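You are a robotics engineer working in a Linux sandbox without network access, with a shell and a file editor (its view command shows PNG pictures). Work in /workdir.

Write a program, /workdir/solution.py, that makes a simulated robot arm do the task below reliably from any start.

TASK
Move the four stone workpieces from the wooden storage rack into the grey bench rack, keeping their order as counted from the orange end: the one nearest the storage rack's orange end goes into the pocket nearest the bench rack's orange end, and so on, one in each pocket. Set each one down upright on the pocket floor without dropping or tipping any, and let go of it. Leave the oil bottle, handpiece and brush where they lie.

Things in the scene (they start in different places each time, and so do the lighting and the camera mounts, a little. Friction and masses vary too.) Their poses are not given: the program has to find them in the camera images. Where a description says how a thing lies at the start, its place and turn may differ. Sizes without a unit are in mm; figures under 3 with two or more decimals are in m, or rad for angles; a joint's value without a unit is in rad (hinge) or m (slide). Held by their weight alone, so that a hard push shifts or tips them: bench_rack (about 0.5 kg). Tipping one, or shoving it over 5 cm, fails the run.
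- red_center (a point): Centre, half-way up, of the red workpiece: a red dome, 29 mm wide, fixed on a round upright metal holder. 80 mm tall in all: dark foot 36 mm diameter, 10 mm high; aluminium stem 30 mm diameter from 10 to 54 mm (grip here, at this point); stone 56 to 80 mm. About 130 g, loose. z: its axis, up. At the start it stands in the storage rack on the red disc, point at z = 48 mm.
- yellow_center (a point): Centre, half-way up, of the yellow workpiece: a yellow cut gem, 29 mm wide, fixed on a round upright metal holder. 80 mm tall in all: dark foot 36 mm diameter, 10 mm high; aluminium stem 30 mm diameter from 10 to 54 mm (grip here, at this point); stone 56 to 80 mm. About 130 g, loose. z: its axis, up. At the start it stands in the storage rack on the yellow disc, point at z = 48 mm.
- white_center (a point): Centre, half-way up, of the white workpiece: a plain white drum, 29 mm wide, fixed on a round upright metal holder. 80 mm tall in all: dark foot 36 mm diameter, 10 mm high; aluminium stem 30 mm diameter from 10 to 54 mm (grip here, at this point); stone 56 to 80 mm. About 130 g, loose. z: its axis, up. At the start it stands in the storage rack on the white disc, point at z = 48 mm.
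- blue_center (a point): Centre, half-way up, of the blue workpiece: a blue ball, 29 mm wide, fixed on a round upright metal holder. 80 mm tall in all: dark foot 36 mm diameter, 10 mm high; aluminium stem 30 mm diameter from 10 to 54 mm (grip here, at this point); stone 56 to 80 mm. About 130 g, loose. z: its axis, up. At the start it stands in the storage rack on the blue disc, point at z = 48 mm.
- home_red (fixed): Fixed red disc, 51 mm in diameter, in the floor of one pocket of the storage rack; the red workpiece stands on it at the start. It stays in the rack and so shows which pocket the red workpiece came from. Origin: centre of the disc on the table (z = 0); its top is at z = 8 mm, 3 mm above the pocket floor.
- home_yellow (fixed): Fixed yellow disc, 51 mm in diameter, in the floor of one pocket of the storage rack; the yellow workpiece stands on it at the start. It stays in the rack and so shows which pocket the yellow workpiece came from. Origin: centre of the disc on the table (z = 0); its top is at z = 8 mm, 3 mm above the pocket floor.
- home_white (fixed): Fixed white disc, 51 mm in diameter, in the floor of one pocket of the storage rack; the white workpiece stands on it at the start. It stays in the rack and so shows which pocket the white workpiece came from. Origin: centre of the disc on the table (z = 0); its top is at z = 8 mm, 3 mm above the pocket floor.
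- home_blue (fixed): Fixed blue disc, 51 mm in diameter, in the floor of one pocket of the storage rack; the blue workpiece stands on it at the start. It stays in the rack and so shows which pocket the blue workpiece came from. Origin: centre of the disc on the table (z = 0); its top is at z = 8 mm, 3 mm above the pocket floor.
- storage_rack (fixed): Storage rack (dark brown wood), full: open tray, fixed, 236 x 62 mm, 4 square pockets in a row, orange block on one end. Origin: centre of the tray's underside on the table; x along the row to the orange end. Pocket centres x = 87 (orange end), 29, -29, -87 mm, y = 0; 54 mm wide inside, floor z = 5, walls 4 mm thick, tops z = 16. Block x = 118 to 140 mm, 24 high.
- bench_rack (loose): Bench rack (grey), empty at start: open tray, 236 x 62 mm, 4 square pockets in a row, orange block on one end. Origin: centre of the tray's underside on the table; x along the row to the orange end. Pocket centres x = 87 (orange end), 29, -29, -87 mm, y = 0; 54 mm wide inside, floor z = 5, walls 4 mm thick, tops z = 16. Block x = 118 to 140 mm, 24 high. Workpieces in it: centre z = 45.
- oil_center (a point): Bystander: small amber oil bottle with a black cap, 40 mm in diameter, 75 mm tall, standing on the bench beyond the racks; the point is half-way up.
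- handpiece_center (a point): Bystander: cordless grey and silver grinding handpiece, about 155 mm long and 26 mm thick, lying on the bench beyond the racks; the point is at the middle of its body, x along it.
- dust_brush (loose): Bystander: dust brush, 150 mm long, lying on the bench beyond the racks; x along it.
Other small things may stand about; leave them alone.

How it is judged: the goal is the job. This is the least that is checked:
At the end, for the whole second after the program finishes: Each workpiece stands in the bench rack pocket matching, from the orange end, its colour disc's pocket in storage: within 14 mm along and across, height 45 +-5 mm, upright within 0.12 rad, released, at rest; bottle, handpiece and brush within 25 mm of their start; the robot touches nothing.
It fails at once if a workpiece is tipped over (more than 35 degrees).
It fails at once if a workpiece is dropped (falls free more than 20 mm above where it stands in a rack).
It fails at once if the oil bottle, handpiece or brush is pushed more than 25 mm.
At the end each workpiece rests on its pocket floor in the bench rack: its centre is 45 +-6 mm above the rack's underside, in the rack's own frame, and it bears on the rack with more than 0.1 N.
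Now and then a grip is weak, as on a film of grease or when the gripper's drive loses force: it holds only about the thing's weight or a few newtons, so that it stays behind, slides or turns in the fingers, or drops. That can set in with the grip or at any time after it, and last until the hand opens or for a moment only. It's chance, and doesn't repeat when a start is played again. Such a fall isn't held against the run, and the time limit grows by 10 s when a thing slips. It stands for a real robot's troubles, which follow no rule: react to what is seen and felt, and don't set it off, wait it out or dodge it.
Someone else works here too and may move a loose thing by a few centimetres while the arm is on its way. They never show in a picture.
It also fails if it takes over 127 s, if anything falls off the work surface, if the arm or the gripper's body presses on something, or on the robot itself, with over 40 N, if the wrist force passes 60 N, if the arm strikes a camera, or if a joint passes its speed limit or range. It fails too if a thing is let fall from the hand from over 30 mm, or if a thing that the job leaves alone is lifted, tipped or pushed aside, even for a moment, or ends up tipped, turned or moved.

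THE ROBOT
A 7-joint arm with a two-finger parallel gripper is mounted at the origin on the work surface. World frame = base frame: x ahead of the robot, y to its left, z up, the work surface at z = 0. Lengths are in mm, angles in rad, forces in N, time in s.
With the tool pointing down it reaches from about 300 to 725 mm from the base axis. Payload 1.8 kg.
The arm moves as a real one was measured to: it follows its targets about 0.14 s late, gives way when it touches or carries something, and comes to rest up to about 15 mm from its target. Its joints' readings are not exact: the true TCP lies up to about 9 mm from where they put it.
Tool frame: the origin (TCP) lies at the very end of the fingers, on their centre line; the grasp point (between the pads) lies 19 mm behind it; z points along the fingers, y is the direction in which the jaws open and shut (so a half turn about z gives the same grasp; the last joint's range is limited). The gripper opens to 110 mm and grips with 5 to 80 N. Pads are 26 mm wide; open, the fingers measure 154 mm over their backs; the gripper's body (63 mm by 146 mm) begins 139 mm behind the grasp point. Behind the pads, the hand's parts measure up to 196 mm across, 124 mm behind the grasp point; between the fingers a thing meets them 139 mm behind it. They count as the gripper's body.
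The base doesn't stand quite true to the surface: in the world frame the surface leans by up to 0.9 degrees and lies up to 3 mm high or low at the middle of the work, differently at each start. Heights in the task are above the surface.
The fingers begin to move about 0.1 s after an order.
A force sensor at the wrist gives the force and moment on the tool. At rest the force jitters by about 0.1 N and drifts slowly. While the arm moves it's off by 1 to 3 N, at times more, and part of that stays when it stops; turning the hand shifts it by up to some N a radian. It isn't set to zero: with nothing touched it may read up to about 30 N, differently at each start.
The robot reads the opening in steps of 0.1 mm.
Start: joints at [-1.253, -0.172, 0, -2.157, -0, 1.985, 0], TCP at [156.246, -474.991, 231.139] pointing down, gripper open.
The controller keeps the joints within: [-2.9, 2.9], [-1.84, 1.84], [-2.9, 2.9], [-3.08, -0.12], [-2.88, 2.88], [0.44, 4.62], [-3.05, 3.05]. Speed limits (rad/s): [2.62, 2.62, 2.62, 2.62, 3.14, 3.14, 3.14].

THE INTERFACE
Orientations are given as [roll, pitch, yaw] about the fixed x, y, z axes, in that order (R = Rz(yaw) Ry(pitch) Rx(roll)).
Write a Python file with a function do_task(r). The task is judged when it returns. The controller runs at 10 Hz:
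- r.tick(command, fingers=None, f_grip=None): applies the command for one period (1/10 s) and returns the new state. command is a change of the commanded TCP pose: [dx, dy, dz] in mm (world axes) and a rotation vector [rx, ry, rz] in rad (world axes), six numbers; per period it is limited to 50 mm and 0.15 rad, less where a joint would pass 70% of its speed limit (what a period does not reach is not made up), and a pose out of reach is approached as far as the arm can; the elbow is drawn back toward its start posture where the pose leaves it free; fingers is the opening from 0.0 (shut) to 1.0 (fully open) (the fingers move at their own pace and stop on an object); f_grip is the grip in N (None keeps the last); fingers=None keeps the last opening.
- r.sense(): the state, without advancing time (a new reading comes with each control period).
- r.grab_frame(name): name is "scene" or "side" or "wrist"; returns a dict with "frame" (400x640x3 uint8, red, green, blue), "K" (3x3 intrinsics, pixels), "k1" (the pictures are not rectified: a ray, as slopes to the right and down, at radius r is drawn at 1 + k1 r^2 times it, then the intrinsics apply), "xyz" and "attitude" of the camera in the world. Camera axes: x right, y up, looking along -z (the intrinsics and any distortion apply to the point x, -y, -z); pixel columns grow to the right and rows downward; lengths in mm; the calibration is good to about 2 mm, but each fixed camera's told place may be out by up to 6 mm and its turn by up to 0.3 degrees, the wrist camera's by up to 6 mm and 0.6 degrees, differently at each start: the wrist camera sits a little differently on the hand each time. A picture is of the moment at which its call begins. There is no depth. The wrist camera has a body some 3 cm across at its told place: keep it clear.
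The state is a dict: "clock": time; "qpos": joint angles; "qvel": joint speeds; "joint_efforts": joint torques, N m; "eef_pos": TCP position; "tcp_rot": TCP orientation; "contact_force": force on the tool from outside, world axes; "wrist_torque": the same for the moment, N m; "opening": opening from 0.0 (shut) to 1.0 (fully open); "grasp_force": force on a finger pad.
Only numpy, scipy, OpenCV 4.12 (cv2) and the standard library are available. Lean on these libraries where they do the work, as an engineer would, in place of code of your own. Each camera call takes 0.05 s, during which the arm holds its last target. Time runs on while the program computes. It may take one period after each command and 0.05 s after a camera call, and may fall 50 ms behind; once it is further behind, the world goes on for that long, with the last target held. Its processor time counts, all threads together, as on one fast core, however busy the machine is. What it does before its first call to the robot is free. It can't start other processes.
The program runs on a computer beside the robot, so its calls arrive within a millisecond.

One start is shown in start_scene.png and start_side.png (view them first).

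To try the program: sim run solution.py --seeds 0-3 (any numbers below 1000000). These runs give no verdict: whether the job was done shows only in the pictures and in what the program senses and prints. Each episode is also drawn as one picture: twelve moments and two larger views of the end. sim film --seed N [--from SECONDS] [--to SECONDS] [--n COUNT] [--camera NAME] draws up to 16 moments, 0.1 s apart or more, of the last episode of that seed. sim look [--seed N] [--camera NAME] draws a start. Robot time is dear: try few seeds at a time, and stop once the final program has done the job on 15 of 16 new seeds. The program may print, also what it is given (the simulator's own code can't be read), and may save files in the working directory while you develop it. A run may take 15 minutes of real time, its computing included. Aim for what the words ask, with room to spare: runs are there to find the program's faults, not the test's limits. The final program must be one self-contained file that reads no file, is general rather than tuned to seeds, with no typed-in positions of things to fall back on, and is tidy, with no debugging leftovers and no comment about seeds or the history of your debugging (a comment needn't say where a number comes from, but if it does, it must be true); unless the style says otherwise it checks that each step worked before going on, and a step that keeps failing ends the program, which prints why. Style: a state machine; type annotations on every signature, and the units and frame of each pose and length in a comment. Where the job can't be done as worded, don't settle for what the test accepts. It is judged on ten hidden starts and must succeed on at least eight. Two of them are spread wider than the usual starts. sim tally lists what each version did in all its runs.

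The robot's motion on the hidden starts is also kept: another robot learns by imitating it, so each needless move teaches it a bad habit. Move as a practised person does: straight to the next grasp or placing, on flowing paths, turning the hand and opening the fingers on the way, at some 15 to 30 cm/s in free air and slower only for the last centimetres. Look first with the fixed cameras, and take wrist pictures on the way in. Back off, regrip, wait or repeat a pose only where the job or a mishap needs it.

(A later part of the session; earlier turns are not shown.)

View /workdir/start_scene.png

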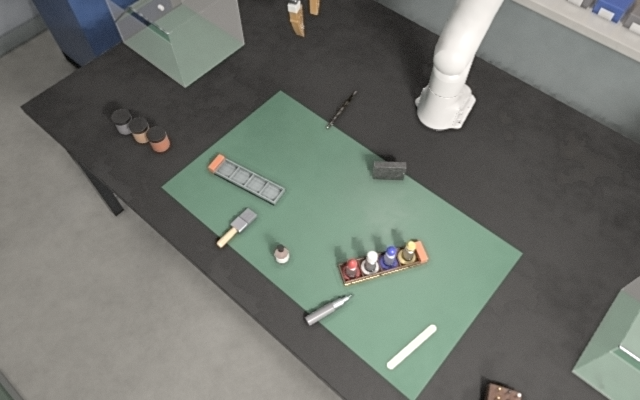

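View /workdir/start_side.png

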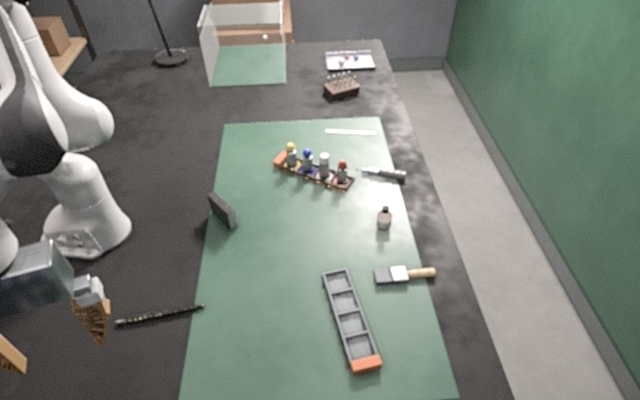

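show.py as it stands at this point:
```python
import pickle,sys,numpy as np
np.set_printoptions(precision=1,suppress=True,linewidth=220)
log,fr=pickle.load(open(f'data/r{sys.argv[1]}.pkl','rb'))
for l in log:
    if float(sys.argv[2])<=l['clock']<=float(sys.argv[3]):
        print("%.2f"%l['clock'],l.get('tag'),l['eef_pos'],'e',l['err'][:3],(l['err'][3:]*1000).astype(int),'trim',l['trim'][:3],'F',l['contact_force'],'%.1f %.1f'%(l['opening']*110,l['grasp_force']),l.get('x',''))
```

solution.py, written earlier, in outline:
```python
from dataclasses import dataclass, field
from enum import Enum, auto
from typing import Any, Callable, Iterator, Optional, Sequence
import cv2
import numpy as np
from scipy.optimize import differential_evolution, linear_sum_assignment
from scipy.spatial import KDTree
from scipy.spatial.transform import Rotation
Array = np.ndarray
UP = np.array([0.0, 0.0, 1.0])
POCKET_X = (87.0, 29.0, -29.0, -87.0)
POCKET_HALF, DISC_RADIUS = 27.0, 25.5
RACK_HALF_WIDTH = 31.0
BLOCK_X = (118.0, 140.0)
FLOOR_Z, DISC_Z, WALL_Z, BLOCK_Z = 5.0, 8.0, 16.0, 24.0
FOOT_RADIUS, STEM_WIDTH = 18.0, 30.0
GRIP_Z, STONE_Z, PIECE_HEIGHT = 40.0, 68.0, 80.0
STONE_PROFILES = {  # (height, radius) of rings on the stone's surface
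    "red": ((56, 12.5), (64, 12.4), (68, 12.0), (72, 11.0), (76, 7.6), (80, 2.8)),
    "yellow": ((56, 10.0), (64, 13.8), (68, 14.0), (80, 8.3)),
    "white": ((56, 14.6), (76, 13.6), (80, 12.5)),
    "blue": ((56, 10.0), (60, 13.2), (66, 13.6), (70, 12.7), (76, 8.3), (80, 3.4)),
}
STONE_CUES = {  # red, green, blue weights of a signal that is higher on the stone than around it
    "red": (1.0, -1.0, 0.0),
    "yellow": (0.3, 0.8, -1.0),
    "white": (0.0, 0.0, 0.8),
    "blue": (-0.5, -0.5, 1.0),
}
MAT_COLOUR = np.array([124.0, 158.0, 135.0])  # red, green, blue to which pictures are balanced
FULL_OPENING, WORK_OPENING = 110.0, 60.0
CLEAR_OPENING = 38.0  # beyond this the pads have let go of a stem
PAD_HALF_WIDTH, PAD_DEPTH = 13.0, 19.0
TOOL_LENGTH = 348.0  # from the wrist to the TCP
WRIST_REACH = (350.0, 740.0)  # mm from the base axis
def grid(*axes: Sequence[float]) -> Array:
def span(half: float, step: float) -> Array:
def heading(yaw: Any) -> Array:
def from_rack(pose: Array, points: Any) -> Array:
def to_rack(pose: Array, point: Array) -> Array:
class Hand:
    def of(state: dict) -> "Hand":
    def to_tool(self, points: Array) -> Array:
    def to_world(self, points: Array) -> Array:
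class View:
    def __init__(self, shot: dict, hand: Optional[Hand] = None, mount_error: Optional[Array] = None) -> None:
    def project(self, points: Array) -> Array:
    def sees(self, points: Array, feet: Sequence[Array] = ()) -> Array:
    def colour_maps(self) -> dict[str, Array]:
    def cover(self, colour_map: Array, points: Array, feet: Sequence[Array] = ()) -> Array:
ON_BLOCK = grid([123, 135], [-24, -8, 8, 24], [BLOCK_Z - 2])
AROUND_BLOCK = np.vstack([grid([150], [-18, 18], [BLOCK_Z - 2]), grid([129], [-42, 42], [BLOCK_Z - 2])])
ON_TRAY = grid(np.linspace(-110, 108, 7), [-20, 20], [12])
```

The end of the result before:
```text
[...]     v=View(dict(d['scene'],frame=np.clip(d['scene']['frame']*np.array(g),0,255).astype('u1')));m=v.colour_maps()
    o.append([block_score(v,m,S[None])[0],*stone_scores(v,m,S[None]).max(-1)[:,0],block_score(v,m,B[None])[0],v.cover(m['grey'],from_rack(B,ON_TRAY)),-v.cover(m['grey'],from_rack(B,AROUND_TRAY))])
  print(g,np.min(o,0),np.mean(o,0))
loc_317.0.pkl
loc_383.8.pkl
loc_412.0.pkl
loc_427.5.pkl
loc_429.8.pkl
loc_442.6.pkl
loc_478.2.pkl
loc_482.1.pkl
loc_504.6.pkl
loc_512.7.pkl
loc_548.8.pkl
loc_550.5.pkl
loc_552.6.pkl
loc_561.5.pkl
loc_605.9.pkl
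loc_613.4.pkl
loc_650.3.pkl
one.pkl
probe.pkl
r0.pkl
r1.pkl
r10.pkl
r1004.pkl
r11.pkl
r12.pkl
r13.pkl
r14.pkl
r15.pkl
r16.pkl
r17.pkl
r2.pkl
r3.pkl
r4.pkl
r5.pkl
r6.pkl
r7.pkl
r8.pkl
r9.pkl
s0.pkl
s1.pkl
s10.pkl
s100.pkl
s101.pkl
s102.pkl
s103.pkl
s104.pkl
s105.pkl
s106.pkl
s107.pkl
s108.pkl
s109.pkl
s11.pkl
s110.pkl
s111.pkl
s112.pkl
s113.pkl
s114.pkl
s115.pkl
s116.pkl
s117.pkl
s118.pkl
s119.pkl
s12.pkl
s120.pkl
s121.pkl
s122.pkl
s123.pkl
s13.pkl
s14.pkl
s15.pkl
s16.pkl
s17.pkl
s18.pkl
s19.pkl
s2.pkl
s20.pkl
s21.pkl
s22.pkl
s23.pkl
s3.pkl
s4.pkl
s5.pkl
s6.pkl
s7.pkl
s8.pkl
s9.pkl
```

```bash
cd /workdir && cat > t9.py <<'E'
from solution import *
import pickle,sys
np.set_printoptions(precision=2,suppress=True,linewidth=200)
for s in map(int,sys.argv[1:]):
  log,fr=pickle.load(open(f'data/r{s}.pkl','rb'))
  for n,i,st,f in fr[2:]:
    l=log[i]
    if 'mount' not in l: continue
    v=View(f,Hand.of(st),l['mount']);feet=dict(l['feet']);e=rack_edges({})
    if l['hold']: feet[l['cur']]=v.hand.to_world(l['hold'][0])
    feet=list(feet.values());a=measure_rack(v,e,l['P']['B'],feet)
    if a.weight>0 and (st['clock']<12 or 0):
        p=np.r_[58*heading(a.pose[3]),0];r=[measure_rack(v,e,a.pose+k*p,feet,[FINE_TRIALS]) for k in (1,-1)]
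        print(s,round(st['clock'],1),l['tag'],to_rack(a.pose,st['eef_pos']).round(),[(round(x.support,2),round(x.weight)) for x in [a]+r], bench_score(v,v.colour_maps(),np.array([a.pose,a.pose+p,a.pose-p])))
E
OPENBLAS_NUM_THREADS=1 python3 t9.py 1004 4 7 17; python3 show.py 1004 4 9 | cut -c1-230
```

```text
1004 0.8 reach [-507.  -32.  220.] [(1.0, 38), (0.0, 0), (0.46, -6)] [0.19 0.16 0.15]
1004 1.1 reach [-459.   18.  217.] [(1.0, 62), (0.0, 0), (0.59, 16)] [0.21 0.21 0.12]
1004 1.3 reach [-409.   64.  208.] [(1.0, 75), (1.0, 43), (0.63, 27)] [0.19 0.2  0.15]
1004 1.6 reach [-358.  109.  200.] [(1.0, 99), (1.0, 67), (0.69, 51)] [0.19 0.21 0.18]
1004 1.8 reach [-309.  157.  192.] [(1.0, 77), (1.0, 53), (0.65, 32)] [0.07 0.1  0.08]
1004 6.5 carry [ -4. 254. 126.] [(1.0, 106), (1.0, 78), (0.8, 74)] [0.24 0.2  0.23]
1004 6.8 carry [-53. 187. 127.] [(0.92, 100), (0.89, 68), (0.99, 147)] [0.21 0.08 0.25]
1004 7.1 carry [-72. 125. 135.] [(0.88, 98), (0.83, 64), (0.96, 138)] [0.1  0.08 0.41]
1004 7.4 carry [-15.  66. 132.] [(0.93, 102), (0.83, 80), (0.76, 44)] [0.56 0.13 0.19]
1004 7.6 carry [-35.  14. 110.] [(0.9, 82), (0.89, 84), (0.76, 41)] [0.49 0.24 0.11]
1004 7.9 carry [-53.   0. 103.] [(0.99, 95), (0.94, 98), (0.78, 49)] [0.24 0.26 0.15]
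1004 8.1 carry [-73.  -1.  82.] [(0.97, 90), (0.99, 96), (0.79, 60)] [0.22 0.2  0.17]
1004 8.4 carry [-88.   3.  49.] [(0.96, 82), (0.96, 82), (0.92, 75)] [0.22 0.18 0.15]
1004 8.6 set_down [-86.   1.  29.] [(0.99, 84), (1.0, 88), (0.94, 77)] [0.19 0.16 0.19]
1004 8.9 set_down [-86.   1.  23.] [(0.98, 82), (1.0, 88), (0.97, 74)] [0.21 0.12 0.19]
1004 9.1 release [-85.  -0.  21.] [(0.99, 83), (1.0, 88), (0.99, 75)] [0.2  0.15 0.19]
1004 9.4 reach [-85.  -0.  21.] [(0.94, 87), (1.0, 88), (0.93, 78)] [0.22 0.12 0.14]
1004 9.6 reach [-85.  -1.  25.] [(0.98, 95), (1.0, 88), (0.92, 84)] [0.19 0.12 0.13]
1004 9.9 reach [-84.  -1.  62.] [(0.96, 97), (0.98, 88), (0.81, 71)] [0.23 0.2  0.17]
1004 10.1 reach [-78.   9. 110.] [(0.99, 112), (1.0, 100), (0.65, 44)] [0.22 0.21 0.17]
1004 10.4 reach [-54.  48. 126.] [(0.96, 124), (0.93, 105), (0.76, 63)] [0.3  0.2  0.18]
1004 10.6 reach [-22. 116. 126.] [(0.93, 106), (0.9, 101), (0.76, 54)] [0.32 0.15 0.17]
1004 10.9 reach [  3. 181. 129.] [(0.99, 133), (0.9, 98), (0.71, 54)] [0.24 0.16 0.13]
1004 11.1 reach [ 26. 240. 130.] [(1.0, 115), (1.0, 99), (0.69, 52)] [0.25 0.26 0.05]
4 0.6 reach [ 459. -154.  217.] [(0.82, 29), (0.34, -25), (0.0, 0)] [0.44 0.15 0.16]
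4 0.8 reach [ 411. -162.  217.] [(0.91, 81), (0.57, 19), (0.85, 47)] [0.57 0.33 0.2 ]
4 1.1 reach [ 342. -170.  210.] [(0.98, 115), (0.66, 48), (0.89, 69)] [0.73 0.34 0.3 ]
4 1.3 reach [ 271. -177.  197.] [(0.99, 139), (0.72, 74), (0.86, 77)] [0.83 0.31 0.37]
4 1.6 reach [ 202. -183.  189.] [(0.96, 153), (0.71, 67), (0.76, 75)] [0.8  0.27 0.31]
4 1.8 reach [ 133. -191.  179.] [(0.98, 86), (0.66, 30), (0.62, 22)] [0.48 0.23 0.27]
4 2.0 reach [  66. -199.  170.] [(1.0, 59), (0.66, 28), (0.68, 13)] [0.5  0.23 0.22]
4 2.3 reach [   3. -206.  164.] [(0.95, 85), (0.62, 32), (0.67, 21)] [0.7  0.29 0.27]
4 2.5 reach [ -61. -211.  152.] [(0.93, 120), (0.75, 74), (0.82, 66)] [0.73 0.31 0.34]
4 2.8 reach [-142. -213.  146.] [(0.98, 130), (0.97, 101), (0.71, 62)] [0.43 0.21 0.26]
4 3.0 reach [-207. -219.  137.] [(1.0, 104), (1.0, 72), (0.69, 50)] [0.24 0.17 0.25]
4 3.3 reach [-257. -221.  117.] [(1.0, 60), (0.0, 0), (0.57, 13)] [0.13 0.16 0.15]
4 5.0 carry [-265. -203.  113.] [(0.98, 56), (0.0, 0), (0.56, 10)] [0.15 0.14 0.08]
4 5.3 carry [-222. -176.  125.] [(1.0, 63), (0.0, 0), (0.59, 17)] [0.14 0.11 0.2 ]
4 5.5 carry [-162. -143.  122.] [(1.0, 64), (0.0, 0), (0.59, 18)] [0.19 0.1  0.24]
4 5.8 carry [-102. -107.  122.] [(0.95, 60), (0.0, 0), (0.58, 16)] [0.25 0.11 0.27]
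4 6.0 carry [-43. -79. 125.] [(0.99, 83), (0.98, 51), (0.65, 35)] [0.3  0.15 0.3 ]
4 6.3 carry [ 14. -48. 130.] [(1.0, 98), (1.0, 66), (0.82, 70)] [0.38 0.2  0.34]
4 6.5 carry [ 62. -20. 122.] [(1.0, 116), (1.0, 88), (0.95, 98)] [0.27 0.24 0.33]
4 6.8 carry [84. -5. 84.] [(0.98, 91), (0.98, 93), (0.88, 72)] [0.29 0.23 0.27]
4 7.0 carry [88.  0. 50.] [(0.96, 81), (0.96, 87), (0.89, 70)] [0.25 0.26 0.28]
4 7.3 set_down [88. -1. 33.] [(0.93, 74), (0.94, 82), (0.86, 63)] [0.31 0.3  0.26]
4 7.5 set_down [88. -1. 28.] [(0.91, 64), (0.92, 72), (0.85, 55)] [0.32 0.31 0.24]
4 7.8 release [87.  0. 26.] [(0.99, 76), (0.99, 84), (0.85, 55)] [0.27 0.28 0.23]
4 8.1 reach [87.  0. 25.] [(0.88, 67), (0.89, 74), (0.81, 51)] [0.24 0.23 0.29]
4 8.3 reach [87.  0. 31.] [(0.98, 94), (0.95, 95), (0.82, 57)] [0.25 0.22 0.3 ]
4 8.6 reach [82.  2. 66.] [(0.98, 104), (0.91, 90), (0.86, 70)] [0.55 0.23 0.33]
4 8.8 reach [ 65.  -5. 109.] [(0.96, 125), (0.93, 95), (0.89, 82)] [0.54 0.23 0.32]
4 9.1 reach [ 22. -21. 124.] [(0.99, 130), (0.98, 98), (0.77, 74)] [0.36 0.27 0.31]
4 9.3 reach [-40. -52. 123.] [(0.97, 84), (0.97, 54), (0.65, 36)] [0.33 0.18 0.34]
4 9.6 reach [-99. -81. 122.] [(0.9, 40), (0.0, 0), (0.49, -2)] [0.2  0.11 0.2 ]
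7 5.5 carry [-55.  49. 119.] [(1.0, 63), (1.0, 29), (0.59, 17)] [0.33 0.21 0.24]
7 5.8 carry [  9.  30. 126.] [(0.94, 82), (1.0, 62), (0.69, 45)] [0.4  0.25 0.33]
7 6.0 carry [ 61.  13. 121.] [(0.97, 114), (0.97, 83), (0.92, 94)] [0.43 0.31 0.4 ]
7 6.3 carry [86.  5. 88.] [(0.97, 89), (0.97, 91), (0.85, 68)] [0.25 0.26 0.19]
7 6.5 carry [90.  0. 52.] [(0.99, 87), (1.0, 97), (0.82, 58)] [0.22 0.2  0.16]
7 6.8 set_down [90.  1. 33.] [(0.95, 71), (0.95, 79), (0.82, 52)] [0.3  0.18 0.16]
7 7.0 set_down [90.  1. 29.] [(0.97, 75), (0.98, 83), (0.84, 54)] [0.31 0.2  0.09]
7 7.3 release [90. -1. 27.] [(0.99, 77), (0.99, 85), (0.85, 55)] [0.34 0.13 0.1 ]
7 7.5 reach [89. -1. 27.] [(0.96, 83), (0.94, 86), (0.84, 53)] [0.28 0.11 0.15]
7 7.8 reach [88. -1. 31.] [(0.96, 91), (0.94, 94), (0.83, 59)] [0.37 0.12 0.14]
7 8.1 reach [85. -3. 66.] [(0.96, 105), (0.88, 86), (0.83, 61)] [0.51 0.18 0.16]
7 8.3 reach [ 66.   0. 110.] [(0.93, 115), (0.83, 77), (0.83, 71)] [0.61 0.28 0.3 ]
7 8.6 reach [ 20.   9. 124.] [(0.97, 127), (1.0, 103), (0.76, 72)] [0.39 0.32 0.28]
7 8.8 reach [-48.  30. 122.] [(1.0, 86), (1.0, 54), (0.67, 40)] [0.37 0.23 0.28]
7 9.1 reach [-114.   49.  126.] [(1.0, 47), (0.0, 0), (0.51, 2)] [0.3  0.18 0.19]
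17 0.6 reach [-426.   -1.  227.] [(1.0, 74), (1.0, 41), (0.64, 30)] [0.33 0.24 0.21]
17 0.8 reach [-380.   19.  224.] [(1.0, 121), (1.0, 90), (0.67, 52)] [0.35 0.31 0.22]
17 1.1 reach [-319.   49.  219.] [(1.0, 153), (0.98, 118), (0.67, 56)] [0.46 0.33 0.34]
17 1.3 reach [-257.   82.  209.] [(1.0, 167), (0.92, 110), (0.71, 72)] [0.64 0.19 0.27]
17 1.6 reach [-195.  112.  199.] [(1.0, 168), (0.78, 87), (0.71, 70)] [0.73 0.14 0.31]
17 1.8 reach [-134.  145.  186.] [(0.99, 164), (0.74, 80), (0.7, 66)] [0.77 0.21 0.37]
17 2.0 reach [-74. 179. 177.] [(0.96, 131), (0.69, 57), (0.68, 45)] [0.59 0.23 0.18]
17 2.3 reach [-21. 209. 169.] [(0.99, 67), (0.67, 29), (0.7, 22)] [0.41 0.09 0.22]
17 6.0 carry [129. 212. 130.] [(0.97, 122), (0.86, 89), (0.85, 72)] [0.36 0.06 0.21]
17 6.3 carry [ 80. 168. 128.] [(0.99, 166), (0.83, 91), (0.64, 45)] [0.48 0.11 0.11]
17 6.5 carry [ 32. 119. 127.] [(1.0, 148), (0.84, 92), (0.77, 61)] [0.62 0.17 0.25]
17 6.8 carry [-20.  76. 128.] [(0.98, 124), (0.94, 112), (0.78, 58)] [0.52 0.23 0.26]
17 7.0 carry [-60.  36. 128.] [(0.98, 104), (0.98, 108), (0.81, 63)] [0.28 0.27 0.24]
17 7.3 carry [-83.   9.  99.] [(1.0, 96), (0.99, 93), (0.92, 80)] [0.3  0.19 0.18]
17 7.5 carry [-87.   1.  59.] [(0.94, 78), (0.91, 72), (0.85, 63)] [0.28 0.17 0.23]
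17 7.8 set_down [-87.   1.  35.] [(0.94, 68), (0.96, 74), (0.94, 68)] [0.29 0.15 0.23]
17 8.1 set_down [-87.   2.  26.] [(0.97, 66), (1.0, 72), (0.97, 66)] [0.22 0.16 0.23]
17 8.3 release [-86.  -0.  24.] [(0.96, 63), (0.97, 68), (0.96, 63)] [0.23 0.17 0.23]
17 8.6 reach [-85.   0.  23.] [(0.99, 80), (1.0, 72), (0.97, 76)] [0.25 0.19 0.2 ]
17 8.8 reach [-85.   1.  27.] [(0.96, 84), (0.96, 74), (0.93, 77)] [0.25 0.15 0.16]
17 9.1 reach [-81.   0.  63.] [(0.92, 90), (0.93, 80), (0.79, 61)] [0.27 0.16 0.2 ]
17 9.3 reach [-69.   9. 111.] [(1.0, 116), (1.0, 102), (0.76, 63)] [0.3  0.23 0.22]
17 9.6 reach [-36.  34. 129.] [(0.99, 130), (0.98, 119), (0.8, 66)] [0.45 0.27 0.21]
17 9.8 reach [ 13.  75. 128.] [(0.97, 105), (0.81, 76), (0.75, 39)] [0.63 0.25 0.25]
17 10.1 reach [ 65. 123. 130.] [(0.99, 134), (0.7, 63), (0.75, 51)] [0.58 0.07 0.19]
17 10.3 reach [110. 169. 132.] [(0.99, 150), (0.72, 68), (0.73, 63)] [0.54 0.12 0.13]
17 10.6 reach [163. 206. 136.] [(0.93, 102), (0.75, 67), (0.82, 59)] [0.4  0.05 0.16]
4.05 reach [530.4 326.7  68.3] e [3.2 0.2 4.4] [-7 -8 -4] trim [0. 0. 0.] F [ 0.6 -2.1  5.3] 60.0 0.0 S 0.94/105 y[ 0.3 -1.1]
4.20 reach [531.3 330.3  46.9] e [ 2.7 -0.4  3.3] [ -8 -11  -5] trim [0. 0. 0.] F [ 1.4 -0.5  4.2] 60.0 0.0 
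4.30 reach [531.5 330.4  38.5] e [1.8 0.1 2.4] [ -4 -11  -4] trim [0. 0. 0.] F [ 1.1 -1.8  3.5] 60.0 0.0 S 0.96/101 y[-0.2  0. ]
4.45 reach [533.3 329.1  33.3] e [0.6 0.8 1.7] [ 0 -7 -5] trim [0. 0. 0.] F [ 1.2 -2.   5.1] 60.0 0.0 
4.55 grip [534.9 328.7  32. ] e [-1.6  1.3  2. ] [ 3  0 -5] trim [0. 0. 0.] F [ 1.3 -2.7  4.6] 60.0 0.0 S 0.95/99 y[-0.1 -0.1]
4.70 grip [536.3 328.2  30.6] e [-2.3  1.5  2.6] [ 4  0 -2] trim [0. 0. 0.] F [ 1.9 -2.3  5.9] 27.4 29.9 
4.80 carry [536.  328.4  30.7] e [-1.7  1.1  2.4] [ 1 -2  7] trim [0. 0. 0.] F [ 2.1 -2.8  4. ] 27.4 29.9 yNone
4.95 carry [535.3 329.   31.4] e [-1.3  0.7  5.6] [ 0 -4  8] trim [0. 0. 0.] F [ 1.1 -2.5  2.5] 27.4 29.9 
5.05 carry [535.5 329.9  35.6] e [-1.5 -0.4  8. ] [-3 -4  5] trim [0. 0. 0.] F [ 1.  -2.6  2.1] 27.4 29.9 yNone
5.20 carry [536.3 329.8  53.2] e [-2.3 -0.3  7.1] [-2 -2  3] trim [0. 0. 0.] F [ 2.2 -2.6  2.4] 27.4 29.9 
5.30 carry [536.6 328.   71. ] e [-2.8  1.4  2.7] [ 0 -2 -1] trim [0. 0. 0.] F [ 1.5 -2.3  3.7] 27.4 29.9 yNone
5.45 carry [538.8 320.4 100.3] e [-4.2  2.   0.1] [ 1  2 -2] trim [0. 0. 0.] F [ 0.  -2.2  4.9] 27.4 29.9 
5.55 carry [541.1 310.9 114.7] e [-6.9  2.8  0.2] [  1   4 -16] trim [0. 0. 0.] F [ 2.  -0.4  2.6] 27.4 29.9 yNone
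5.70 carry [546.2 286.6 125.5] e [-9.1  2.2  1.8] [  2   4 -11] trim [0. 0. 0.] F [ 2.9 -1.4  4.1] 27.4 29.9 
5.80 carry [547.6 262.8 126.2] e [-8.   6.5  6.1] [  5  -8 -18] trim [0. 0. 0.] F [-0.9  1.6  3.4] 27.4 29.9 yNone
5.95 carry [549.1 217.5 125.3] e [-7.3 10.1  7.1] [  8 -13  -7] trim [0. 0. 0.] F [ 2.5 -1.7  2.1] 27.4 29.9 
6.05 carry [551.7 188.4 126.1] e [-8.  13.   5.7] [  6  -9 -14] trim [0. 0. 0.] F [ 3.1 -1.5  3.7] 27.4 29.9 yNone
6.20 carry [554.6 144.4 128.3] e [-7.4 13.7  4.2] [ 6 -7 -6] trim [0. 0. 0.] F [ 0.9 -1.8  1.2] 27.4 29.9 
6.30 carry [555.1 116.9 128.9] e [-5.1 14.1  3.6] [  8  -8 -15] trim [0. 0. 0.] F [1.2 0.2 4. ] 27.4 29.9 yNone
6.45 carry [556.4  74.6 128.2] e [-3.9 13.8  4.3] [ 9 -9 -7] trim [0. 0. 0.] F [ 1.5 -2.8  3.4] 27.4 29.9 
6.55 carry [558.2  47.2 127.5] e [-3.5 14.2  5.2] [  8 -10 -15] trim [0. 0. 0.] F [ 0.  -0.8  1.4] 27.4 29.9 yNone B 1.00/106 B 1.00/78 B 0.80/74
6.70 carry [560.6   4.1 127.2] e [-2.8 14.5  5.3] [ 8 -9 -5] trim [0. 0. 0.] F [ 0.6 -0.8  4.6] 27.4 29.9 
6.80 carry [560.5 -23.4 127.2] e [ 1.5 15.1  6.2] [  9  -8 -13] trim [0. 0. 0.] F [ 2.7 -1.7  3.2] 27.4 29.9 yNone B 0.68/43 far 0.89/50 B 0.92/99 B 0.89/68 B 0.99/147
7.03 carry [560.  -74.3 130.4] e [ 4.1 23.8  4.1] [ 10  -3 -15] trim [0. 0. 0.] F [-0.3 -3.8  2.2] 27.4 29.9 
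7.12 carry [565.9 -88.7 134.1] e [ 5.6  9.  -1.5] [ 12   6 -15] trim [0. 0. 0.] F [ 0.3 -0.1  3.2] 27.4 29.9 yNone B 0.88/98 B 0.83/64 B 0.96/138
7.28 carry [ 578.7 -118.6  137. ] e [ 6.1  5.  -3. ] [12  8 -3] trim [0. 0. 0.] F [ 1.6 -0.6  4. ] 27.4 29.9 
7.38 carry [ 585.6 -143.2  134. ] e [4.6 6.5 1.4] [12  3 -6] trim [0. 0. 0.] F [-0.4 -0.1  3.4] 27.4 29.9 y[-0.2  0.2] B 0.83/81 B 0.77/55 B 0.94/104
7.53 carry [ 591.3 -181.   122. ] e [4.8 9.4 5.8] [11 -2  2] trim [0. 0. 0.] F [ 2.8 -4.1  4.3] 27.4 29.9 
7.62 carry [ 586.9 -199.   111.3] e [6.6 7.6 7. ] [  7 -14  11] trim [0. 0. 0.] F [ 1.7 -3.1  2.2] 27.4 29.9 y[ 0.1 -0. ] B 0.90/82 B 0.89/83 B 0.76/41
7.78 carry [ 578.1 -214.3  103.5] e [3.4 7.6 6.1] [  6 -17  10] trim [0. 0. 0.] F [ 0.5 -2.3  2.3] 27.4 29.9 
7.88 carry [ 575.1 -219.1  101. ] e [-4.2  7.4  7.8] [ 7 -9 -2] trim [0. 0. 0.] F [ 1.9 -2.4  3.9] 27.4 29.9 yNone B 0.98/94 B 0.92/95 B 0.77/48
8.03 carry [ 565.  -224.8   93.2] e [-5.5  5.3  8.5] [ 8 -8 -1] trim [0. 0. 0.] F [ 0.9 -0.9  4.6] 27.4 29.9 
8.12 carry [ 556.9 -228.    81.9] e [-1.7  1.8  6.4] [ 8 -6  4] trim [0. 0. 0.] F [ 1.5 -2.3  3.1] 27.4 29.9 y[0.3 0.1] B 0.98/92 B 0.99/96 B 0.79/59
8.28 carry [ 544.7 -229.4   60.7] e [ 3.8 -0.2  3.4] [  7 -10   5] trim [0. 0. 0.] F [ 0.5 -0.7  4. ] 27.4 29.9 
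8.38 carry [ 541.9 -229.3   49. ] e [ 4.6 -1.1  1.6] [  6 -10   2] trim [0. 0. 0.] F [ 0.4 -1.9  2.4] 27.4 29.9 y[0.1 0.2] B 0.96/82 B 0.97/84 B 0.93/76
8.53 set_down [ 543.5 -230.1   35.3] e [ 2.9 -0.8  2.7] [ 7 -9  1] trim [0. 0. 0.] F [ 1.5 -2.5  2.9] 27.4 29.9 
8.62 set_down [ 544.  -230.4   29.1] e [ 2.1 -0.6  4.4] [  7 -10   2] trim [0. 0. 0.] F [ 1.3 -2.7  3. ] 27.4 29.9 y[0.3 0.3] B 0.99/84 B 1.00/88 B 0.94/77
8.78 set_down [ 544.1 -230.5   24.4] e [ 2.1 -0.6  3.8] [  7 -10   2] trim [0. 0. 0.] F [ 0.7 -2.   3.2] 27.4 29.9 
8.88 set_down [ 544.4 -230.6   23.2] e [ 1.4 -0.3  0.8] [ 8 -9  2] trim [0. 0. 0.] F [ 1.3 -2.5  3.4] 27.4 29.9 y[0.1 0.2] B 0.98/82 B 1.00/88 B 0.97/74
```

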